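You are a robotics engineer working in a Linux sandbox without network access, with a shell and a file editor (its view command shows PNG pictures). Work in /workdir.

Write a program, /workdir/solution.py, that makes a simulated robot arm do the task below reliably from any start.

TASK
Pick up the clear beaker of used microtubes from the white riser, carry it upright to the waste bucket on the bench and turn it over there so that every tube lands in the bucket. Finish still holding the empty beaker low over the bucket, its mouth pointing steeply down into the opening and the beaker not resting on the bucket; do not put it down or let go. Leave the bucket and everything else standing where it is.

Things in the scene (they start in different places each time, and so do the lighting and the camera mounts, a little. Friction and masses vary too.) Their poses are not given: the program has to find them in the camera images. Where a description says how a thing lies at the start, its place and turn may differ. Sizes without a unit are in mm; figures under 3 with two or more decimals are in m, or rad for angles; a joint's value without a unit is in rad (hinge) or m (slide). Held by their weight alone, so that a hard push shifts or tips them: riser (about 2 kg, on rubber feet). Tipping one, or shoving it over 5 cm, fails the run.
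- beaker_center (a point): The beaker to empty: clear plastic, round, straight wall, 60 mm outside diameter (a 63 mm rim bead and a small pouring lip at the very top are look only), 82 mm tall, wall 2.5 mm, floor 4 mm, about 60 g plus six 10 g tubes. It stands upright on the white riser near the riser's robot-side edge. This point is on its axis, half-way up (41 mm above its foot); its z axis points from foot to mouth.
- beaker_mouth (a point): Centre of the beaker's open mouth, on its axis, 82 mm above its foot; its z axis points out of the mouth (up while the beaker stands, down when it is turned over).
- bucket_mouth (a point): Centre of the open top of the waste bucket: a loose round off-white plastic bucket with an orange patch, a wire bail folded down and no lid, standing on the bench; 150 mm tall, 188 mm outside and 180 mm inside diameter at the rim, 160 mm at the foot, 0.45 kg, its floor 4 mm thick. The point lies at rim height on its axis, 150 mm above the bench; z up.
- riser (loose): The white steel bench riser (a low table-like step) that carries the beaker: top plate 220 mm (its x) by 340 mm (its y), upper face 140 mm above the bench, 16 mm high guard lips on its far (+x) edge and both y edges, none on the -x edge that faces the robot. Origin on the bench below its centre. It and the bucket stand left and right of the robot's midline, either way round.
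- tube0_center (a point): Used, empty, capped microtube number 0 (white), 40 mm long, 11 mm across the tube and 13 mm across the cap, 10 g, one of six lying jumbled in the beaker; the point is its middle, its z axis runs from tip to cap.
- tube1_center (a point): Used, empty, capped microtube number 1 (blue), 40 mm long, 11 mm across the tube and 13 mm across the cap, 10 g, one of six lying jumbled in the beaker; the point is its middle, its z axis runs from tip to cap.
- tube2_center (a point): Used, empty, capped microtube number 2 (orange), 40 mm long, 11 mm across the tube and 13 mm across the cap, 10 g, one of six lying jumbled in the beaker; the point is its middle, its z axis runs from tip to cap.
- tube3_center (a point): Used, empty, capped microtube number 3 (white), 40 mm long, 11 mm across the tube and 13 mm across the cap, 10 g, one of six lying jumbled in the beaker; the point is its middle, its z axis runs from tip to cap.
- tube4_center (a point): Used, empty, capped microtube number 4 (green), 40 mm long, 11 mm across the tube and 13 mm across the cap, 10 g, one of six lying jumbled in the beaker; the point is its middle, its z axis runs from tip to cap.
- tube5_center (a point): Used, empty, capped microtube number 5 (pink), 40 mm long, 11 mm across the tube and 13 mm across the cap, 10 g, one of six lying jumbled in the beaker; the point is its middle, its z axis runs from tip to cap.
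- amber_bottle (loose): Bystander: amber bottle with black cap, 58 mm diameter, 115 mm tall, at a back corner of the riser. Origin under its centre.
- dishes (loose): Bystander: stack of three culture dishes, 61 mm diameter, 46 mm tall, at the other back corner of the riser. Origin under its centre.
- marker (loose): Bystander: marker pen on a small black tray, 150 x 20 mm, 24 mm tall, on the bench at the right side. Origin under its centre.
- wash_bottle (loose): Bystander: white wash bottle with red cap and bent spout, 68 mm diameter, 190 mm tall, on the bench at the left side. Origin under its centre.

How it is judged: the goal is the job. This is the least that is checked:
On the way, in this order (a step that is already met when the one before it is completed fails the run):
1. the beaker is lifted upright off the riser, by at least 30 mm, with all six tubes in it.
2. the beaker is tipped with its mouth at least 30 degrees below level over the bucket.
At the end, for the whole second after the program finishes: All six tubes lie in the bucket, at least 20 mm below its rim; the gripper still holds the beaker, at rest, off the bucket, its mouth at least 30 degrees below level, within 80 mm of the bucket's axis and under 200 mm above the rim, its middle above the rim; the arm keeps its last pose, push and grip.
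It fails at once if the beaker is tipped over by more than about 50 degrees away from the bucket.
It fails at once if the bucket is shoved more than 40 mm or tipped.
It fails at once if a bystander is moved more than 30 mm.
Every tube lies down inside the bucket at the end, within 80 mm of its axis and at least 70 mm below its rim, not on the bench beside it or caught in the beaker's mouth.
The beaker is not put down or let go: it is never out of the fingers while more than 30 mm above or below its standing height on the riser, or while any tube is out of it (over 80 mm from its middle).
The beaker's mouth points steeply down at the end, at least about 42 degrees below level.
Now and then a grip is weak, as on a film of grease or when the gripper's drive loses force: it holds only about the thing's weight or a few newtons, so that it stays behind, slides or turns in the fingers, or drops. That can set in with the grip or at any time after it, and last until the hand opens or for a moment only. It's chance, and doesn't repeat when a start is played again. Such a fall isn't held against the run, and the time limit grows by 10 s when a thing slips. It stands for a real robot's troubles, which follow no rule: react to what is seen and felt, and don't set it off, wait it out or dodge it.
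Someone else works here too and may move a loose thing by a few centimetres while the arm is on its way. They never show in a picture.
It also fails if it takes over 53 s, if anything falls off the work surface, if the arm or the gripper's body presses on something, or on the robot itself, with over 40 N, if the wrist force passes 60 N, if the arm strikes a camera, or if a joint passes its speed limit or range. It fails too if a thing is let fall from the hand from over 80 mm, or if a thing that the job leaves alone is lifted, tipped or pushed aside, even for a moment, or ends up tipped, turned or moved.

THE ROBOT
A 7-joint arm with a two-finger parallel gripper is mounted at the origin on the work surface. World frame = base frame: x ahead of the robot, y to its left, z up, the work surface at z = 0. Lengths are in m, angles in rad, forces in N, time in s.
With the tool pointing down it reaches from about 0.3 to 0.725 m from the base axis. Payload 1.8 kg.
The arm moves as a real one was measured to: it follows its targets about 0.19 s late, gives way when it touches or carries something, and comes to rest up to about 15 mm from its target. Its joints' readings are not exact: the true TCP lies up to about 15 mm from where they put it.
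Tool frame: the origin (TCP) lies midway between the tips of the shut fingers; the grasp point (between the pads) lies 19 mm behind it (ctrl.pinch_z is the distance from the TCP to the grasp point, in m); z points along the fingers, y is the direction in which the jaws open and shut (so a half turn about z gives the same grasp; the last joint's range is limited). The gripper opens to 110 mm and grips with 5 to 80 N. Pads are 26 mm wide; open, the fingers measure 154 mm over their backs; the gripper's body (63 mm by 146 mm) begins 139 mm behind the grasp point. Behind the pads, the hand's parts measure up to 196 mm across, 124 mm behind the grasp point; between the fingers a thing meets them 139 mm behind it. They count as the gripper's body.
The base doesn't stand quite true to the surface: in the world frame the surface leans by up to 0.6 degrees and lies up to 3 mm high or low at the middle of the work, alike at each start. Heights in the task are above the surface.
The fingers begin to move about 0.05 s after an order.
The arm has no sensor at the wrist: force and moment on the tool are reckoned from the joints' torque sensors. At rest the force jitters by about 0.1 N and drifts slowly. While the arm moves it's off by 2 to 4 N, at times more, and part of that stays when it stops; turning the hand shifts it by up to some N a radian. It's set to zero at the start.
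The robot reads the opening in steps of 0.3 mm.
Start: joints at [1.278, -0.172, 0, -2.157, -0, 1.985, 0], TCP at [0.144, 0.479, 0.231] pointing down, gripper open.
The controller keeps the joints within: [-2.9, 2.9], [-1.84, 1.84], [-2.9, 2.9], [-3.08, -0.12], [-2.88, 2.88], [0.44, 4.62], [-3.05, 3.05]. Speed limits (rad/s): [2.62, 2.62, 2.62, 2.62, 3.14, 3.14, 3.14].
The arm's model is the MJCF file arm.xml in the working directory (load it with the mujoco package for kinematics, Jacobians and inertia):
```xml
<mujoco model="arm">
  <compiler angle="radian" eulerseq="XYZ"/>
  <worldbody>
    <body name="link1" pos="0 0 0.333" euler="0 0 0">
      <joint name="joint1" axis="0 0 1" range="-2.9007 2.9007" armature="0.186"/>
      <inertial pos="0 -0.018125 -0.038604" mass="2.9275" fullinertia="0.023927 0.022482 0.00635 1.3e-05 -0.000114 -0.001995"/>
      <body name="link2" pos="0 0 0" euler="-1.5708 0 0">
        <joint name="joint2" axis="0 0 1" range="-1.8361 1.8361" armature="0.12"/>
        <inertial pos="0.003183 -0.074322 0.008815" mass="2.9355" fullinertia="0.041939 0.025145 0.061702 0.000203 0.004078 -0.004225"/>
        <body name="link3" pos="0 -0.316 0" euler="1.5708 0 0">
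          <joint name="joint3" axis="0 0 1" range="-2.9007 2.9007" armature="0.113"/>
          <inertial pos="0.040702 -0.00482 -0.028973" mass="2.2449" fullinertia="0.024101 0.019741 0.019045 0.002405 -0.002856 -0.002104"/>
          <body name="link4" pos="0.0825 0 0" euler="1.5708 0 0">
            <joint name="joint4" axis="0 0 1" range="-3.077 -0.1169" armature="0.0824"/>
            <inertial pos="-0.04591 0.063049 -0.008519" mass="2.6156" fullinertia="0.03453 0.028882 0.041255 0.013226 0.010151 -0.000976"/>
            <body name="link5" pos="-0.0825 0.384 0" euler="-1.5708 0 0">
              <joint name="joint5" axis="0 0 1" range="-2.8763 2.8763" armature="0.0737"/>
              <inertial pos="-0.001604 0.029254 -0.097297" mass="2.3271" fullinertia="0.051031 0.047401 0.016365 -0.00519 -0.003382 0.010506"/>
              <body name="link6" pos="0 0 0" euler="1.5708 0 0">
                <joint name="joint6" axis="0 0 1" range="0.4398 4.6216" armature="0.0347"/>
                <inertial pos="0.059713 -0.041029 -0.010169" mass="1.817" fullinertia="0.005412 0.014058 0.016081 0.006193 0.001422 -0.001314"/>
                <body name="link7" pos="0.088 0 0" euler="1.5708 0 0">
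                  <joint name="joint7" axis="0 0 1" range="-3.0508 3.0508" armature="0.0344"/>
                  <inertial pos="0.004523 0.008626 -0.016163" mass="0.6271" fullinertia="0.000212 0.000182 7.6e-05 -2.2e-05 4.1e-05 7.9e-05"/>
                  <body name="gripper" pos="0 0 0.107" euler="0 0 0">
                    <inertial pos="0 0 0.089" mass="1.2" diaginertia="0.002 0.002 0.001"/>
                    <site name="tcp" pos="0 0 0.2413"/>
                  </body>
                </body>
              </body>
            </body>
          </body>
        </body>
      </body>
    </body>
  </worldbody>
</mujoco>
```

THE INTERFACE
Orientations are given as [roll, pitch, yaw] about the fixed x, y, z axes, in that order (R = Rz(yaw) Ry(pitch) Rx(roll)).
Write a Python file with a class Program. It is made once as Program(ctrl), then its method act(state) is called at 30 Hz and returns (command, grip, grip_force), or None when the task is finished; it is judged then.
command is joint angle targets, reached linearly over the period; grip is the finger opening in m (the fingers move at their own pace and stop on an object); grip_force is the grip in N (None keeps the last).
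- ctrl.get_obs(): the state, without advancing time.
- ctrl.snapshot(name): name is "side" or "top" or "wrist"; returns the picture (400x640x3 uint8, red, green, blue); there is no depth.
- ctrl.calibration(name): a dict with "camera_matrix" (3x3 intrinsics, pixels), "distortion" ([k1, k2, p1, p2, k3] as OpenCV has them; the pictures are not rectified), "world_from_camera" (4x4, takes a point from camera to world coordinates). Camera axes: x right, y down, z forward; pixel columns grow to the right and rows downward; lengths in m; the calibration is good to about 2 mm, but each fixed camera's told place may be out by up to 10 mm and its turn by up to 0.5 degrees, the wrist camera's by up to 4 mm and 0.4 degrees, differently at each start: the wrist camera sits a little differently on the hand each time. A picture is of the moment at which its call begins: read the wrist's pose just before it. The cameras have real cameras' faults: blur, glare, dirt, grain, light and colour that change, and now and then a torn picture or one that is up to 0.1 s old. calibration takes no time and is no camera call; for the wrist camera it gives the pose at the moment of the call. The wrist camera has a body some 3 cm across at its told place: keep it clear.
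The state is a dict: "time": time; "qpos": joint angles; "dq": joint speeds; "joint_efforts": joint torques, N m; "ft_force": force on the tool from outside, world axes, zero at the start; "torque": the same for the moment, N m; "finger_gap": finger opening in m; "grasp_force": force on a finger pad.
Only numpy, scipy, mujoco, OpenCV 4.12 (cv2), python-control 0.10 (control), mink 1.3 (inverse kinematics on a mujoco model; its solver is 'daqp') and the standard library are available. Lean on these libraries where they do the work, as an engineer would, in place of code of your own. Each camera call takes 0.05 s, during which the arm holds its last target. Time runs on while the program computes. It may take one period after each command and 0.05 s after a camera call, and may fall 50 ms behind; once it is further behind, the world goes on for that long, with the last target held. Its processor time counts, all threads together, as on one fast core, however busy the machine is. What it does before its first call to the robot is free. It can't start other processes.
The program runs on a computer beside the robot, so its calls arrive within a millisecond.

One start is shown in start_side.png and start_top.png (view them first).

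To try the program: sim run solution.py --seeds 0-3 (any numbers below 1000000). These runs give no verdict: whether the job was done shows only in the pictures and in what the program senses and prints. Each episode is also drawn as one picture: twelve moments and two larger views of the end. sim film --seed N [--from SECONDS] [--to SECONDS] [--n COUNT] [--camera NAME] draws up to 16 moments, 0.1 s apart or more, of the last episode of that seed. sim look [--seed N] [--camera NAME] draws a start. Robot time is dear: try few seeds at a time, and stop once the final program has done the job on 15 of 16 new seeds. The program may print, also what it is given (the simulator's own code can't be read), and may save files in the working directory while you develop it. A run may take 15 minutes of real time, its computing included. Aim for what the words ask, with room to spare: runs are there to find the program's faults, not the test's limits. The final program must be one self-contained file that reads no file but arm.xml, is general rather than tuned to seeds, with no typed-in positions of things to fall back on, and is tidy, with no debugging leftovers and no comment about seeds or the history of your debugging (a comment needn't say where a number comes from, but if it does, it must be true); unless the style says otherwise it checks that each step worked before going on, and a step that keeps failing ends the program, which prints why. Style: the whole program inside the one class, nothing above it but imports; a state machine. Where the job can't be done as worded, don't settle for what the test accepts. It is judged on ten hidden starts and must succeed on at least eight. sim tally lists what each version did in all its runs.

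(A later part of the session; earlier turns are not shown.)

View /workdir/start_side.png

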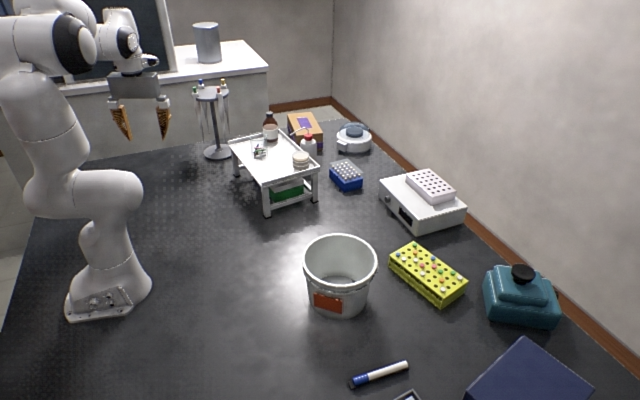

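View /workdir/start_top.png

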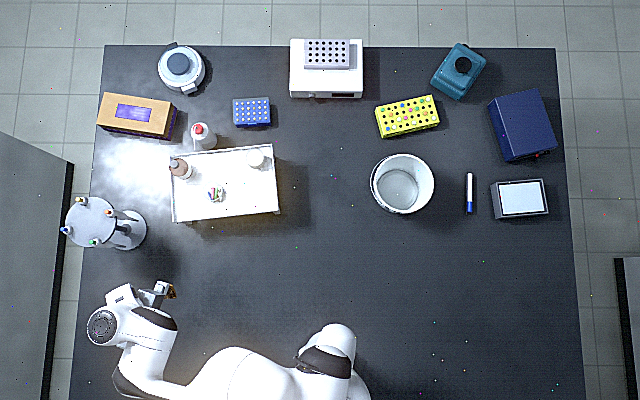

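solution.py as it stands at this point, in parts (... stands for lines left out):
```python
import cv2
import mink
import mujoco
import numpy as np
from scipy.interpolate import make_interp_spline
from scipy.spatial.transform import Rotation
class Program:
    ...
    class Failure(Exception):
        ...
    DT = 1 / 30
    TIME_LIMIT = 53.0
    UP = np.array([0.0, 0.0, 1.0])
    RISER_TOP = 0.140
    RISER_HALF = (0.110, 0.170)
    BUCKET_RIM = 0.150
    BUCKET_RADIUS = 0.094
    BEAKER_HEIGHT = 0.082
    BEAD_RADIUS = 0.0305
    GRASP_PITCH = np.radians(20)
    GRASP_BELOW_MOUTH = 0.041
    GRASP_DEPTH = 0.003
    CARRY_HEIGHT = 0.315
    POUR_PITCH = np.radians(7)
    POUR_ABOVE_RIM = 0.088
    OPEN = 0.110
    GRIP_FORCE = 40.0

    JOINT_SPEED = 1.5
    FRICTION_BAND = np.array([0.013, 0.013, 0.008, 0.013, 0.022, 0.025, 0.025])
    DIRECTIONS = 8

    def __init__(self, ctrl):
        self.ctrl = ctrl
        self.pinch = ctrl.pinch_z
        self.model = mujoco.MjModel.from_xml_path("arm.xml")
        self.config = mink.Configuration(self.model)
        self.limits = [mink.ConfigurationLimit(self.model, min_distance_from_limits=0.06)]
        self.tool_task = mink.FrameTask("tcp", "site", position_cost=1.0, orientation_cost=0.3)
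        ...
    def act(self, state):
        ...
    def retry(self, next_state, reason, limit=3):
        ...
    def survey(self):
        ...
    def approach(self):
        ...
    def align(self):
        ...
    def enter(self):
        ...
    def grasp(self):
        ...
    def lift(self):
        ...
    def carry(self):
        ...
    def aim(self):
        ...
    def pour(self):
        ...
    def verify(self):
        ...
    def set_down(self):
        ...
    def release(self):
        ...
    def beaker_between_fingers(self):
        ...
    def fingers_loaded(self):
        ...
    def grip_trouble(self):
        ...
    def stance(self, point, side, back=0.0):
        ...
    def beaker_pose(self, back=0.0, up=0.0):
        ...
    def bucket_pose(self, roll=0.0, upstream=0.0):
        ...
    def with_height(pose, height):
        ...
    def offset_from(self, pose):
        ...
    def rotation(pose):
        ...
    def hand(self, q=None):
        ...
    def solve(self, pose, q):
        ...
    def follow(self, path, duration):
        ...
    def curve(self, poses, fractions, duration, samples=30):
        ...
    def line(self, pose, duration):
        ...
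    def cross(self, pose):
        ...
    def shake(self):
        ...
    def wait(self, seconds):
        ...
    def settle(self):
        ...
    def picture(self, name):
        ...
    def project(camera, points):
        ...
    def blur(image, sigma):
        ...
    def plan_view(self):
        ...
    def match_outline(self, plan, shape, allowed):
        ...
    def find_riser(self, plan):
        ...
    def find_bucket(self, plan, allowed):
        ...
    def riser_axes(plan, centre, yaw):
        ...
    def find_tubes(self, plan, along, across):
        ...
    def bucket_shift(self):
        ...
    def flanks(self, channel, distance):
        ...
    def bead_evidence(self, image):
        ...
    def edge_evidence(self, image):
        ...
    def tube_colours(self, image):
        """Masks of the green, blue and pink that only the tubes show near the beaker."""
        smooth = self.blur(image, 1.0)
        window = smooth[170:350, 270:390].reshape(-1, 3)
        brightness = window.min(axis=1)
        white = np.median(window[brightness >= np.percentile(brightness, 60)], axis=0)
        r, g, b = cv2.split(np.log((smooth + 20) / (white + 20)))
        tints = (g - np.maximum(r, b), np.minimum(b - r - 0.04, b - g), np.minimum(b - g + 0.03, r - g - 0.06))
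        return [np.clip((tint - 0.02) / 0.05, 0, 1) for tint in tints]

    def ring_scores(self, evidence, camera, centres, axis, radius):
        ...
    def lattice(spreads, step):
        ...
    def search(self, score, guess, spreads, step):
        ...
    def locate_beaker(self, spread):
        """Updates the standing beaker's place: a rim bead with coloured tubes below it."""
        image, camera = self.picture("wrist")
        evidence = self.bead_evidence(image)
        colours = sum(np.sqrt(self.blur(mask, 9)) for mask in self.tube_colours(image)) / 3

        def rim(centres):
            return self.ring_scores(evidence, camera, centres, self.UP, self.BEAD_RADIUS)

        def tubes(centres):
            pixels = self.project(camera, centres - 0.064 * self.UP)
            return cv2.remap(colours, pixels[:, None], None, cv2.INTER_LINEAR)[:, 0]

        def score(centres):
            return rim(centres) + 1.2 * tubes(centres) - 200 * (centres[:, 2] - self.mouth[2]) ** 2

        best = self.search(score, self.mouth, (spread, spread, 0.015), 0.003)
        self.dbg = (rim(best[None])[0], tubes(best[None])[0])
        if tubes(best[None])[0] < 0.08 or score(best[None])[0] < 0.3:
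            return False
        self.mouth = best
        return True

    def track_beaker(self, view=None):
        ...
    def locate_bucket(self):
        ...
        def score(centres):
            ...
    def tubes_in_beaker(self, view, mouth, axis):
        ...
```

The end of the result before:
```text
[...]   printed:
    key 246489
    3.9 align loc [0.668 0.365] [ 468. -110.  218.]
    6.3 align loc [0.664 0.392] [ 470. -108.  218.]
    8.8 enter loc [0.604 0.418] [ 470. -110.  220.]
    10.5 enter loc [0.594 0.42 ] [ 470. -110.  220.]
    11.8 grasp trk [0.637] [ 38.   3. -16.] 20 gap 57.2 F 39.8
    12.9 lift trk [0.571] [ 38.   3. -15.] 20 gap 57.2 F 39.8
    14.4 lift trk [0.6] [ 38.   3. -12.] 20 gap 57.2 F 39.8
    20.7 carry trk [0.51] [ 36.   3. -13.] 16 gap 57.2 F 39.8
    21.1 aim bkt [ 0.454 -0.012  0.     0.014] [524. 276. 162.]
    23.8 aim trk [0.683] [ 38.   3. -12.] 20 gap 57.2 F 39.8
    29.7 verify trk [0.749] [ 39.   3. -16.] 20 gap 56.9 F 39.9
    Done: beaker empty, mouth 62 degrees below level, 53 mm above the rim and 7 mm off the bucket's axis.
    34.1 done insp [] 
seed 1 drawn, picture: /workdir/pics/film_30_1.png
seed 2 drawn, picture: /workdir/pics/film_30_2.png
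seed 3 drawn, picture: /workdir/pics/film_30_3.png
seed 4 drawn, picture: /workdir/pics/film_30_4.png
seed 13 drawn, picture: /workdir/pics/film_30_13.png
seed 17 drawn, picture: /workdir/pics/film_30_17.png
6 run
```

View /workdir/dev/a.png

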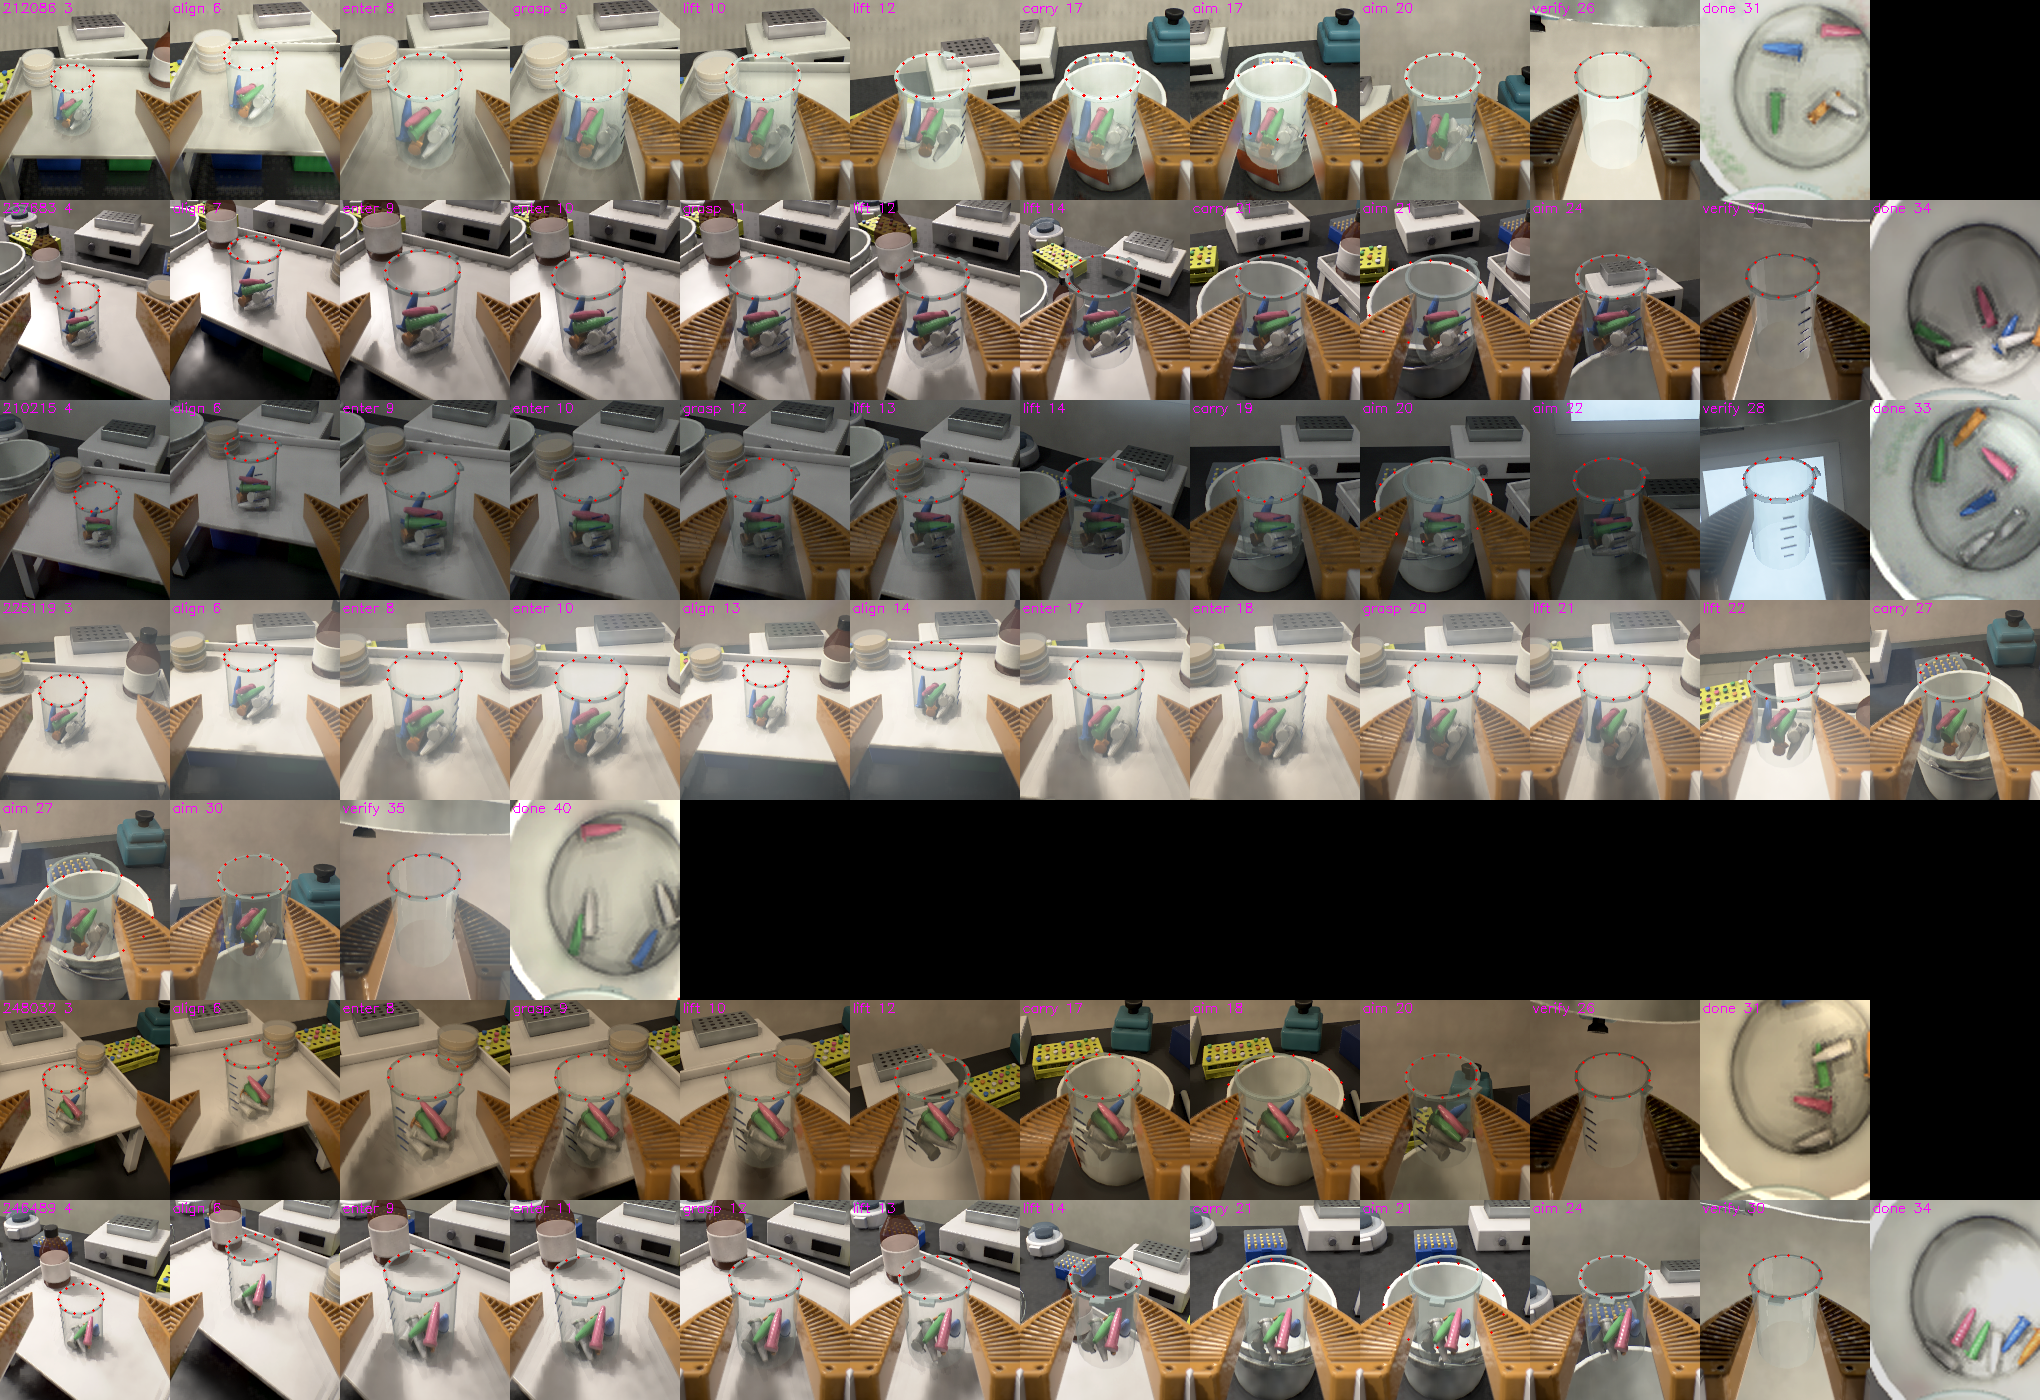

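```bash
cd /workdir; cat > dev/t4.py <<'E'
import sys;sys.path.insert(0,'.')
import pickle,glob,cv2,numpy as np,os
from solution import Program as P
np.set_printoptions(precision=1,suppress=True,linewidth=200)
class C: pinch_z=.0189
p=P(C)
for k in ['225119','246489']:
    sh,tr=pickle.load(open(f'dev/r_{k}.pkl','rb'))
    print(k,[(round(a[0]['time'],2),round(a[0]['finger_gap']*1000,1),round(a[0]['grasp_force'],1)) for a in tr if a[3]=='grasp' and a[0]['finger_gap']<.066])
    for a in tr[::3]:
        if a[3]=='enter' and a[0]['time']<11: print(round(a[0]['time'],2),(p.hand(a[0]['qpos'])[0]-p.hand(a[1])[0])*1000,p.hand(a[1])[0]*1000)
ims=[]
for f in sorted(glob.glob('dev/r_*.pkl')):
    sh,tr=pickle.load(open(f,'rb'));col=[]
    for d in sh:
        if d['kind']=='bkt':
            o=cv2.resize(d['im'][170:300,260:400],None,fx=2.5,fy=2.5,interpolation=cv2.INTER_CUBIC);a=np.linspace(0,6.28,30)
            for q in P.project(d['cam'],d['c']+.094*np.c_[np.cos(a),np.sin(a),0*a]): cv2.circle(o,(int((q[0]-259.5)*2.5),int((q[1]-169.5)*2.5)),1,(255,0,0),-1)
            col.append(o)
        if d['kind']=='insp':
            c=P.project(d['cam'],d['c']*[1,1,0]).astype(int);col.append(cv2.resize(d['im'][c[1]-60:c[1]+60,c[0]-60:c[0]+60],(350,350),interpolation=cv2.INTER_CUBIC))
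    ims.append(np.vstack(col))
cv2.imwrite('dev/a.png',np.hstack(ims)[:,:,::-1])
E
python dev/t4.py
```

View /workdir/dev/a.png

```text
225119 [(10.38, 64.0, 0.2), (10.42, 61.4, 0.3), (10.45, 58.8, 5.6), (10.48, 57.5, 40.0), (10.52, 57.5, 40.0), (10.55, 57.5, 40.0), (10.58, 57.5, 40.0), (10.62, 57.5, 40.0), (10.65, 56.5, 22.2), (10.68, 57.9, 7.5), (10.72, 57.9, 5.3), (10.75, 58.2, 4.8), (19.12, 64.0, 0.0), (19.15, 61.4, 0.0), (19.18, 58.8, 0.1), (19.22, 56.5, 29.0), (19.25, 55.9, 40.0), (19.28, 55.9, 40.0), (19.32, 55.9, 40.0), (19.35, 55.9, 40.0), (19.38, 55.9, 40.0), (19.42, 56.5, 23.7), (19.45, 56.9, 21.0), (19.48, 56.9, 20.4)]
5.75 [ 0.8 -1.4 -0.1] [584.9 151.9 204.8]
5.85 [-2.2 -1.1  0.8] [587.8 151.7 203.9]
5.95 [-7.  -0.3  2.9] [593.1 151.3 202.3]
6.05 [-12.5   1.2   5.9] [600.3 150.8 200.1]
6.15 [-17.7   2.1   7.2] [608.9 150.2 197.4]
6.25 [-21.8   2.1   5. ] [618.4 149.6 194.5]
6.35 [-24.2   1.3   1.3] [628.1 148.9 191.5]
6.45 [-24.8   0.2  -0.6] [637.4 148.2 188.6]
6.55 [-23.5  -0.7  -1.7] [645.7 147.7 186.1]
6.65 [-20.8  -1.6  -2.9] [652.2 147.2 184.1]
6.75 [-16.7  -2.4  -4.3] [656.7 146.9 182.7]
6.85 [-11.5  -3.2  -6.1] [658.8 146.7 182. ]
6.95 [-6.2 -3.8 -8. ] [659.  146.7 182. ]
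7.05 [-2.9 -4.1 -9.1] [659.  146.7 182. ]
7.15 [-1.5 -3.9 -9.8] [659.  146.7 182. ]
7.25 [ -1.2  -3.6 -10.2] [659.  146.7 182. ]
7.35 [ -1.   -3.5 -10.2] [659.  146.7 182. ]
7.45 [-0.8 -3.2 -9.9] [659.  146.7 182. ]
7.55 [-0.3 -2.7 -9.3] [659.  146.7 182. ]
7.65 [ 0.3 -2.1 -8.6] [659.  146.7 182. ]
7.75 [ 0.9 -1.4 -7.9] [659.  146.7 182. ]
7.85 [ 1.3 -0.8 -7.1] [659.  146.7 182. ]
7.95 [ 1.6 -0.4 -5.8] [659.  146.7 182. ]
8.05 [ 1.7  0.  -4.5] [659.  146.7 182. ]
8.3 [ 2.2  0.6 -4. ] [658.5 146.4 182.3]
8.4 [ 3.1  1.2 -4.3] [657.6 145.8 182.9]
8.5 [ 4.   1.9 -4.2] [656.7 145.2 183.5]
8.6 [ 4.8  2.4 -3.4] [656.1 144.8 183.9]
8.7 [ 4.7  2.3 -2.5] [656.  144.7 184. ]
8.8 [ 3.7  1.4 -2.7] [656.  144.7 184. ]
8.9 [ 2.9  0.5 -3.3] [656.  144.7 184. ]
9.0 [ 2.5  0.1 -3.6] [656.  144.7 184. ]
9.1 [ 2.4  0.  -3.6] [656.  144.7 184. ]
9.2 [ 2.4  0.  -3.4] [656.  144.7 184. ]
9.3 [ 2.3  0.  -2.9] [656.  144.7 184. ]
9.4 [ 2.  -0.1 -2.2] [656.  144.7 184. ]
9.5 [ 1.7 -0.3 -1.4] [656.  144.7 184. ]
246489 [(11.29, 64.0, 0.2), (11.32, 61.4, 0.2), (11.36, 58.8, 4.2), (11.39, 57.2, 39.8), (11.43, 57.2, 39.8), (11.46, 57.2, 39.8), (11.49, 57.2, 39.8), (11.53, 57.2, 39.8), (11.56, 57.2, 39.8), (11.59, 57.2, 39.8), (11.62, 57.2, 39.8), (11.66, 57.2, 39.8)]
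6.17 [-0.6 -1.  -5.4] [ 408.1 -149.6  197. ]
6.42 [-2.4 -1.9 -4. ] [ 409.9 -148.4  196.4]
6.53 [-6.1 -4.2 -2.7] [ 413.8 -145.8  195.2]
6.62 [-10.5  -6.2  -0.2] [ 419.5 -142.   193.4]
6.72 [-11.9  -8.4   1.1] [ 426.6 -137.2  191.2]
6.83 [-12.7  -8.1   0.4] [ 434.6 -131.8  188.7]
6.92 [-13.3  -6.2   0.3] [ 443.  -126.1  186.1]
7.03 [-13.4  -4.5   0.2] [ 451.3 -120.6  183.6]
7.12 [-12.8  -3.   -0.2] [ 458.7 -115.6  181.3]
7.22 [-11.2  -1.2  -0.9] [ 464.9 -111.4  179.3]
7.33 [-8.4  1.4 -1.8] [ 469.5 -108.4  177.9]
7.42 [-4.8  4.7 -3.1] [ 472.  -106.7  177.2]
7.53 [-0.6  8.4 -4.4] [ 472.5 -106.3  177. ]
7.62 [ 2.2 10.9 -5.3] [ 472.5 -106.3  177. ]
7.72 [ 3.1 11.8 -5.6] [ 472.5 -106.3  177. ]
7.83 [ 3.2 11.8 -5.6] [ 472.5 -106.3  177. ]
7.92 [ 3.3 11.7 -5.6] [ 472.5 -106.3  177. ]
8.03 [ 3.4 11.6 -5.6] [ 472.5 -106.3  177. ]
8.12 [ 3.8 11.1 -5.5] [ 472.5 -106.3  177. ]
8.22 [ 4.   9.9 -5.3] [ 472.5 -106.3  177. ]
8.32 [ 3.7  7.8 -5.4] [ 472.5 -106.3  177. ]
8.43 [ 3.   4.9 -5.8] [ 472.5 -106.3  177. ]
8.53 [ 2.2  2.1 -6. ] [ 472.5 -106.3  177. ]
8.62 [ 1.5 -0.  -5.4] [ 472.5 -106.3  177. ]
8.88 [ 1.  -1.1 -4.9] [ 472.5 -106.5  177.2]
8.97 [ 1.  -0.6 -5.3] [ 472.5 -107.   177.7]
9.07 [ 1.   0.1 -5.5] [ 472.5 -107.7  178.3]
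9.18 [ 0.9  0.3 -5.2] [ 472.5 -108.2  178.8]
9.28 [ 0.8 -0.4 -4.3] [ 472.5 -108.4  179. ]
9.38 [ 0.6 -1.7 -3.3] [ 472.5 -108.4  179. ]
9.47 [ 0.4 -2.7 -2.7] [ 472.5 -108.4  179. ]
9.57 [ 0.4 -3.1 -2.5] [ 472.5 -108.4  179. ]
9.68 [ 0.4 -3.2 -2.5] [ 472.5 -108.4  179. ]
9.78 [ 0.4 -3.2 -2.4] [ 472.5 -108.4  179. ]
9.88 [ 0.4 -3.2 -2.1] [ 472.5 -108.4  179. ]
9.97 [ 0.4 -3.2 -1.6] [ 472.5 -108.4  179. ]
10.07 [ 0.4 -3.3 -1. ] [ 472.5 -108.4  179. ]
10.18 [ 0.4 -3.5 -0.5] [ 472.5 -108.4  179. ]
10.28 [ 0.3 -3.7 -0.1] [ 472.5 -108.4  179. ]
10.38 [ 0.3 -3.8  0.2] [ 472.5 -108.4  179. ]
```

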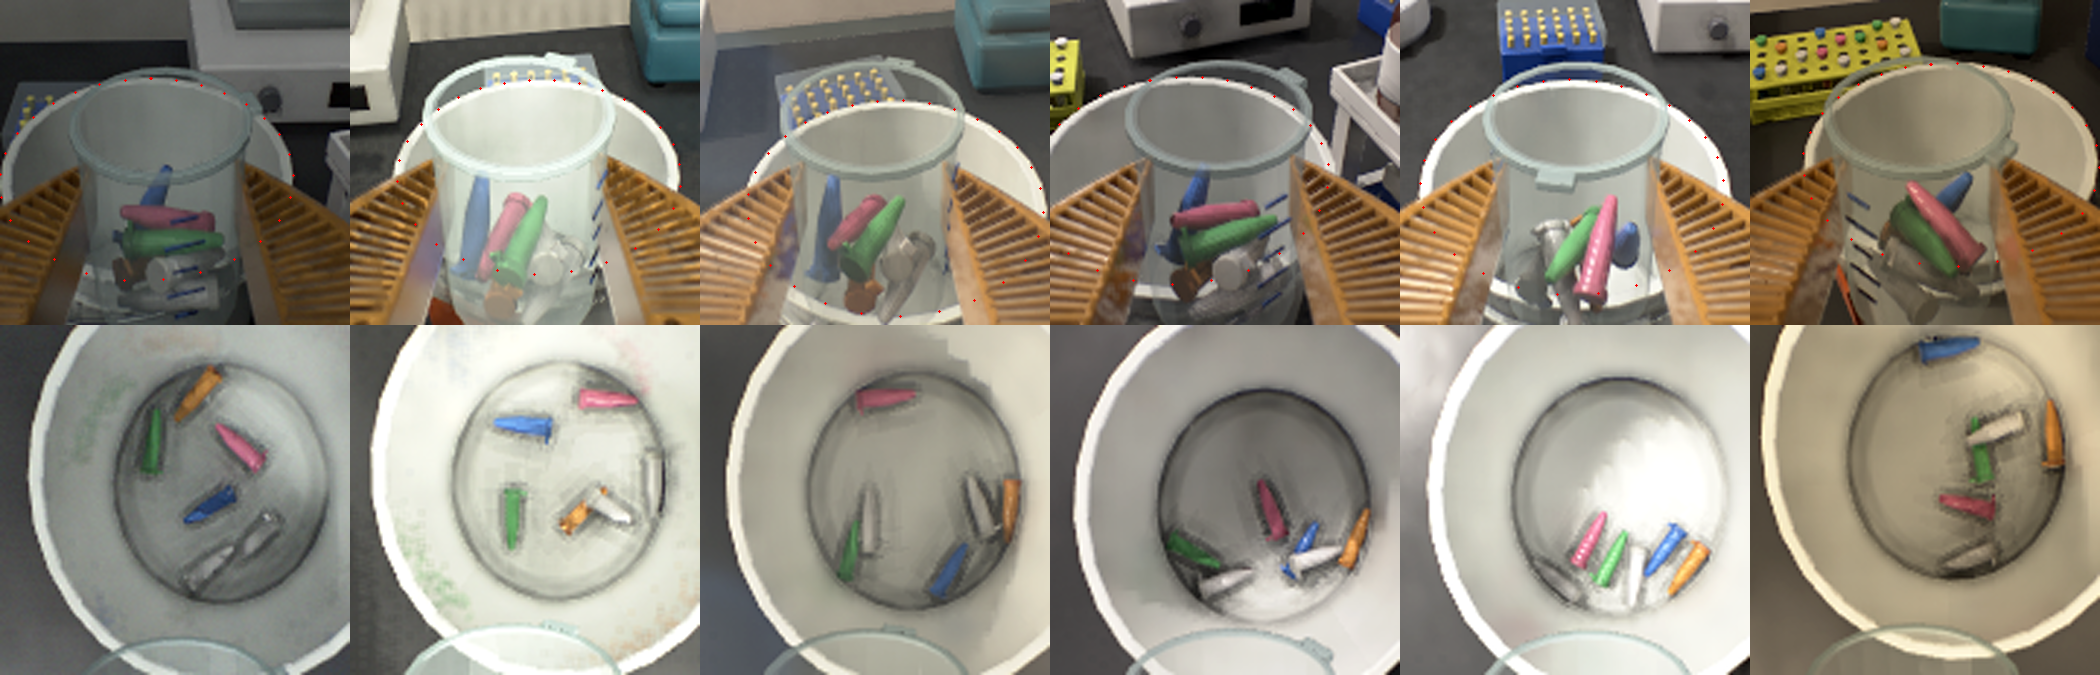

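```bash
cd /workdir; cat > dev/t5.py <<'E'
import pickle,glob,numpy as np,mujoco
np.set_printoptions(precision=4,suppress=True,linewidth=200)
m=mujoco.MjModel.from_xml_path('arm.xml');d=mujoco.MjData(m)
D=[]
for f in sorted(glob.glob('dev/r_*.pkl')):
    sh,tr=pickle.load(open(f,'rb'))
    t=np.array([a[0]['time'] for a in tr]);q=np.array([a[0]['qpos'] for a in tr]);u=np.array([a[1]+a[2] for a in tr]);v=np.array([a[0]['dq'] for a in tr])
    g=[]
    for x in q: d.qpos[:]=x;mujoco.mj_forward(m,d);g.append(d.qfrc_bias.copy())
    D.append((t,q,u,v,np.array(g)))
for j in range(7):
    A=[];B=[]
    for t,q,u,v,g in D:
        acc=np.gradient(v[:,j],t);ok=(np.abs(v[:,j])>.03)&(np.abs(acc)<2)
        e=u[:,j]-q[:,j];s=np.sign(v[:,j])
        A.append(np.c_[v[:,j],s,g[:,j],acc,s*0+1,s*np.abs(g[:,j])][ok]);B.append(e[ok])
    per=[np.linalg.lstsq(a[:,[0,1,3,4]],b,rcond=None)[0][[1,3]] for a,b in zip(A,B)]
    A=np.vstack(A);B=np.concatenate(B)
    for cols in([0,1,3,4],[0,1,2,3,4,5]):
        x=np.linalg.lstsq(A[:,cols],B,rcond=None)[0];print(j+1,x,np.std(A[:,cols]@x-B).round(4))
    print('   ',np.array(per).T.round(3).tolist())
E
python dev/t5.py
```

```text
1 [0.2325 0.008  0.0225 0.0013] 0.0065
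1 [0.2325 0.008  0.     0.0225 0.0013 0.    ] 0.0065
    [[0.007, 0.01, 0.006, 0.005, 0.006, 0.011], [0.002, 0.002, -0.001, 0.002, 0.002, 0.002]]
2 [ 0.2256  0.0272  0.0357 -0.0103] 0.0115
2 [ 0.2263  0.0069 -0.0003  0.037  -0.016   0.0008] 0.0109
    [[0.028, 0.027, 0.029, 0.028, 0.027, 0.026], [-0.011, -0.009, -0.01, -0.012, -0.011, -0.009]]
3 [0.2385 0.0165 0.0241 0.004 ] 0.0086
3 [ 0.2341  0.0219  0.0007  0.0216  0.0047 -0.003 ] 0.0078
    [[0.015, 0.01, 0.002, 0.02, 0.018, 0.012], [0.005, 0.005, 0.012, 0.004, 0.003, 0.005]]
4 [0.2377 0.0164 0.0355 0.0017] 0.0151
4 [ 0.2409  0.0104  0.0005  0.0356 -0.0052  0.0004] 0.015
    [[0.014, 0.014, 0.016, 0.014, 0.017, 0.017], [0.001, 0.002, 0.001, 0.002, 0.002, 0.001]]
5 [0.2107 0.0227 0.0212 0.0005] 0.0067
5 [ 0.2127  0.0212  0.0036  0.0177 -0.0008  0.001 ] 0.0058
    [[0.022, 0.025, 0.022, 0.02, 0.024, 0.025], [0.003, -0.003, -0.002, 0.004, 0.004, -0.003]]
6 [0.2175 0.0138 0.0159 0.0112] 0.0089
6 [ 0.2167 -0.0008 -0.0059  0.0161  0.0319  0.0042] 0.0089
    [[0.015, 0.017, 0.015, 0.012, 0.013, 0.012], [0.011, 0.01, 0.01, 0.013, 0.012, 0.011]]
7 [0.2226 0.0253 0.022  0.0011] 0.0096
7 [ 0.2218  0.0293 -0.0157  0.022   0.0003 -0.081 ] 0.0095
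    [[0.027, 0.025, 0.026, 0.024, 0.025, 0.025], [0.005, -0.001, -0.001, 0.002, 0.003, -0.001]]
```

```bash
cd /workdir; cat > dev/t6.py <<'E'
import sys;sys.path.insert(0,'.')
import pickle,glob,cv2,numpy as np,collections
from solution import Program
np.set_printoptions(precision=2,suppress=True,linewidth=200)
class C: pinch_z=.0189
P=Program(C);rng=np.random.default_rng(0);S=[]
for f in sorted(glob.glob('dev/r_*.pkl'))[:int(sys.argv[1])]:
    sh=[d for d in pickle.load(open(f,'rb'))[0] if d['kind']=='loc']
    for d,sp in zip(sh[:3],(.075,.05,.035)): S.append((f,d['im'],d['cam'],sh[2]['c'],sp))
for f,c in zip(sorted(glob.glob('dev/d_*.pkl')),[(526,297,223),(609,354,226),(603,-193,224),(644,239,224)]):
    sh=pickle.load(open(f,'rb'))[0]
    for k,sp in zip(('high','pre','at'),(.075,.05,.035)): S.append((f,sh[k][0],sh[k][1],np.array(c)/1000,sp))
res=collections.defaultdict(list)
for f,im,cam,c,sp in S:
    lvl=np.percentile(im[200:320,290:370],70)
    for name,x in [('raw',im),('over',im*(290/lvl)),('over2',im*(350/lvl)),('dark',im*(45/lvl)+rng.normal(0,2.5,im.shape)),('blur',cv2.GaussianBlur(im,(0,0),1.5)),('cast',im*[1.15,1,.8])]:
        x=np.clip(x,0,255).round().astype('f4');P.picture=lambda n:(x,cam)
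        for k in range(2):
            a=rng.uniform(0,6.28);P.mouth=c+np.r_[np.cos(a),np.sin(a),0]*sp*.7+[0,0,rng.uniform(-.008,.008)]
            ok=P.locate_beaker(sp);e=(P.mouth-c)*1000;res[name].append(np.linalg.norm(e))
            if not ok or np.linalg.norm(e)>15: print(f,sp,name,ok,e,np.array(P.dbg))
for k,v in res.items(): print(k,np.percentile(v,[50,90,100]))
E
OMP_NUM_THREADS=1 python dev/t6.py 6
```

```text
dev/r_210215.pkl 0.075 over2 True [-78.57 -26.14  -5.31] [0.22 0.46]
dev/r_212086.pkl 0.075 over True [16.39  7.83 -3.73] [0.08 0.37]
dev/r_212086.pkl 0.075 over2 True [-73.32   5.71 -14.03] [0.1 0.3]
dev/r_212086.pkl 0.075 over2 True [-84.91   6.96  -3.58] [0.09 0.32]
dev/r_212086.pkl 0.05 over True [10.18 14.    0.17] [0.06 0.4 ]
dev/r_212086.pkl 0.05 over2 True [-4.06 18.46  6.73] [0.04 0.28]
dev/r_212086.pkl 0.05 over2 True [10.   18.09  0.17] [0.04 0.28]
dev/r_212086.pkl 0.035 over True [15.15 12.13 -2.72] [0.08 0.47]
dev/r_212086.pkl 0.035 over2 True [-1.35 14.48 10.16] [0.03 0.35]
dev/r_212086.pkl 0.035 over2 True [ 5.53 15.69 -6.19] [0.01 0.35]
dev/r_225119.pkl 0.075 over2 True [15.53 19.57  2.27] [0.1  0.32]
dev/r_225119.pkl 0.075 over2 True [14.11 19.35  3.37] [0.1  0.32]
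dev/r_225119.pkl 0.05 over2 True [12.6  11.79  4.2 ] [0.06 0.35]
dev/r_225119.pkl 0.05 over2 True [29.2  13.99 -3.91] [0.07 0.33]
dev/r_225119.pkl 0.035 over2 True [ 7.65 14.56  2.31] [0.04 0.38]
dev/r_225119.pkl 0.035 over2 True [-6.39 11.65 18.82] [0.08 0.39]
dev/r_237683.pkl 0.035 over2 True [21.37 12.92 -1.92] [0.21 0.43]
dev/r_246489.pkl 0.035 over2 True [ -4.6  -12.89  13.63] [0.18 0.42]
dev/r_246489.pkl 0.035 over2 True [ -0.7  -11.5   11.22] [0.17 0.42]
dev/r_248032.pkl 0.075 over True [-62.2   95.86   3.59] [0.22 0.29]
dev/r_248032.pkl 0.075 over True [-66.89   1.41  -2.47] [0.13 0.24]
dev/r_248032.pkl 0.075 over2 True [-71.52   3.68   1.42] [0.1  0.24]
dev/r_248032.pkl 0.075 over2 True [-58.82  95.87  -0.88] [0.18 0.3 ]
dev/r_248032.pkl 0.05 over True [17.23 -4.59 -6.19] [0.18 0.24]
dev/r_248032.pkl 0.05 over True [17.48 -4.98 -6.45] [0.18 0.24]
dev/r_248032.pkl 0.05 over2 True [18.26 -5.77 -8.9 ] [0.14 0.25]
dev/r_248032.pkl 0.05 over2 True [ 21.    -6.88 -10.05] [0.14 0.25]
dev/r_248032.pkl 0.035 over True [13.83 -5.02 -3.99] [0.14 0.27]
dev/r_248032.pkl 0.035 over True [15.89 -8.43 -2.03] [0.11 0.3 ]
dev/r_248032.pkl 0.035 over2 True [ 30.14 -15.7  -19.14] [0.11 0.3 ]
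dev/r_248032.pkl 0.035 over2 True [  9.05 -10.7    9.98] [0.04 0.3 ]
dev/d_217033.pkl 0.075 over True [18.43  4.73 -9.22] [0.12 0.38]
dev/d_217033.pkl 0.075 over True [ 22.15   4.23 -13.74] [0.13 0.38]
dev/d_217033.pkl 0.075 dark True [ 26.63   1.37 -15.52] [0.29 0.35]
dev/d_217033.pkl 0.075 cast True [-72.73  30.51   8.31] [0.22 0.25]
dev/d_217033.pkl 0.05 over2 True [13.41 15.08  1.74] [0.1  0.27]
dev/d_217033.pkl 0.05 over2 True [ 2.08 14.83  6.94] [0.1  0.27]
dev/d_217033.pkl 0.05 cast True [-8.96  2.86 12.27] [0.22 0.33]
dev/d_217033.pkl 0.05 cast True [23.22  1.47 -6.77] [0.23 0.31]
dev/d_232725.pkl 0.075 over2 False [-50.43 -14.58   5.64] [0.05 0.19]
dev/d_232725.pkl 0.075 over2 False [-15.82  50.06   7.67] [0.05 0.19]
dev/d_232725.pkl 0.05 over True [-13.38  -9.37   7.53] [0.13 0.28]
dev/d_232725.pkl 0.05 over2 True [-83.35   3.07 -17.78] [0.16 0.21]
dev/d_232725.pkl 0.05 over2 False [31.19 15.88 -5.82] [0.12 0.07]
dev/d_232725.pkl 0.05 cast True [ 8.47 11.94 -5.22] [0.22 0.27]
dev/d_234050.pkl 0.075 over True [-55.62  27.95 -12.42] [0.13 0.3 ]
dev/d_234050.pkl 0.075 over True [-13.89  -0.96 -10.41] [0.11 0.27]
dev/d_234050.pkl 0.075 over2 True [-76.34  29.18   8.58] [0.09 0.37]
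dev/d_234050.pkl 0.075 over2 True [-76.13  74.7   -1.65] [0.14 0.36]
dev/d_234050.pkl 0.05 over True [-83.97  32.38   1.85] [0.09 0.27]
dev/d_234050.pkl 0.05 over True [-82.8   33.11   0.32] [0.09 0.27]
dev/d_234050.pkl 0.05 over2 False [26.89 22.4   7.65] [0.14 0.  ]
dev/d_234050.pkl 0.05 over2 True [-74.64  45.81  -9.5 ] [0.06 0.29]
dev/d_234050.pkl 0.035 over2 False [ 21.84 -11.09  -3.73] [0.14 0.01]
dev/d_234050.pkl 0.035 over2 True [-61.27  31.35   2.22] [0.17 0.17]
dev/d_249366.pkl 0.035 over2 True [13.28  3.83 -9.13] [0.17 0.44]
raw [ 3.31  6.54 10.94]
over [  6.32  21.67 114.32]
over2 [ 17.47  82.26 112.48]
dark [ 3.65  8.56 30.86]
blur [ 4.77  9.05 11.23]
cast [ 3.86  9.02 79.3 ]
```

```bash
cd /workdir; python - <<'E'
s=open('solution.py').read()
def rep(a,b):
    global s
    assert s.count(a)==1,a
    s=s.replace(a,b)
rep('''        colours = sum(np.sqrt(self.blur(mask, 9)) for mask in self.tube_colours(image)) / 3
''','''        brightness = self.blur(image.min(axis=2), 1.0)
        white = (brightness > 0.6 * np.percentile(brightness[self.BETWEEN_FINGERS], 80)).astype(np.float32)
        on_riser = np.clip((cv2.blur(white, (71, 71)) - 0.3) / 0.25, 0, 1)
        masks = [cv2.morphologyEx(mask, cv2.MORPH_TOPHAT, np.ones((13, 13))) for mask in self.tube_colours(image)]
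        colours = on_riser * sum(np.sqrt(self.blur(mask, 10)) for mask in masks) / 3
''')
rep("smooth[170:350, 270:390]","smooth[self.BETWEEN_FINGERS]")
rep("    DIRECTIONS = 8\n","    DIRECTIONS = 8\n    BETWEEN_FINGERS = np.s_[170:350, 270:390]\n")
rep("return rim(centres) + 1.2 * tubes(centres) - 200 * (centres[:, 2] - self.mouth[2]) ** 2","return 2.5 * rim(centres) ** 2 + 1.2 * tubes(centres) - (centres - self.mouth) ** 2 @ [10, 10, 400]")
rep("centres - 0.064 * self.UP","centres - 0.058 * self.UP")
rep("score(best[None])[0] < 0.3","score(best[None])[0] < 0.2")
open('solution.py','w').write(s)
E
OMP_NUM_THREADS=1 python dev/t6.py 6
```

```text
dev/r_212086.pkl 0.075 over True [16.39  7.83 -3.73] [0.08 0.36]
dev/r_212086.pkl 0.05 over True [-6.01 13.62  7.83] [0.06 0.37]
dev/r_212086.pkl 0.05 over2 True [-6.06 17.46  5.73] [0.02 0.26]
dev/r_212086.pkl 0.05 over2 True [ 4.   17.09 -3.83] [0.   0.26]
dev/r_212086.pkl 0.035 over2 True [-6.35 13.48  5.16] [0.   0.34]
dev/r_225119.pkl 0.075 over2 True [14.11  7.35  0.37] [0.04 0.33]
dev/r_225119.pkl 0.05 over2 True [18.2  12.99 -5.91] [0.04 0.32]
dev/r_225119.pkl 0.035 over2 True [-2.39 12.65  7.82] [0.04 0.37]
dev/r_246489.pkl 0.035 over2 True [-12.6  -15.89  13.63] [0.18 0.4 ]
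dev/r_248032.pkl 0.075 over False [-19.89 -48.59  -1.47] [0.39 0.01]
dev/r_248032.pkl 0.075 over2 False [-20.52 -48.32   0.42] [0.36 0.01]
dev/r_248032.pkl 0.035 over True [13.83 -5.02 -3.99] [0.14 0.28]
dev/r_248032.pkl 0.035 over True [ 10.89 -12.43  -2.03] [0.1  0.29]
dev/r_248032.pkl 0.035 over2 True [ 15.14  -8.7  -10.14] [0.09 0.29]
dev/d_217033.pkl 0.035 over2 True [-15.66   3.97   5.49] [0.  0.4]
dev/d_232725.pkl 0.075 over2 True [-12.43 -14.58   6.64] [0.05 0.18]
dev/d_232725.pkl 0.075 over2 False [-15.82  50.06   7.67] [0.04 0.18]
dev/d_232725.pkl 0.05 over True [-14.38  -1.37   4.53] [0.08 0.27]
dev/d_232725.pkl 0.05 over2 False [-29.35  19.07   0.22] [0.09 0.13]
dev/d_232725.pkl 0.05 over2 False [31.19 15.88 -5.82] [0.11 0.06]
dev/d_232725.pkl 0.05 dark True [-19.72   9.3    8.09] [0.3  0.27]
dev/d_232725.pkl 0.05 cast True [11.47 12.94 -7.22] [0.22 0.23]
dev/d_234050.pkl 0.075 over True [-14.62  -1.05  -9.42] [0.11 0.27]
dev/d_234050.pkl 0.075 over True [-13.89  -0.96 -10.41] [0.11 0.27]
dev/d_234050.pkl 0.075 over2 True [-73.34  19.18   4.58] [0.09 0.3 ]
dev/d_234050.pkl 0.075 over2 True [-72.13  29.7   -7.65] [0.09 0.31]
dev/d_234050.pkl 0.05 over False [-34.97   1.38   4.85] [0.05 0.14]
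dev/d_234050.pkl 0.05 over False [-28.8  -19.89   2.32] [0.05 0.14]
dev/d_234050.pkl 0.05 over2 False [26.89 22.4   7.65] [0. 0.]
dev/d_234050.pkl 0.05 over2 False [-23.64  25.81  -7.5 ] [0.06 0.16]
dev/d_234050.pkl 0.035 over2 False [ 21.84 -11.09  -3.73] [0.   0.09]
dev/d_234050.pkl 0.035 over2 False [-23.27  -7.65   1.22] [0.18 0.11]
raw [ 3.2   6.54 10.94]
over [ 4.82 16.88 52.52]
over2 [11.85 35.51 78.38]
dark [ 3.71  8.56 23.26]
blur [ 4.7   8.7  10.84]
cast [ 3.88  9.67 18.74]
```

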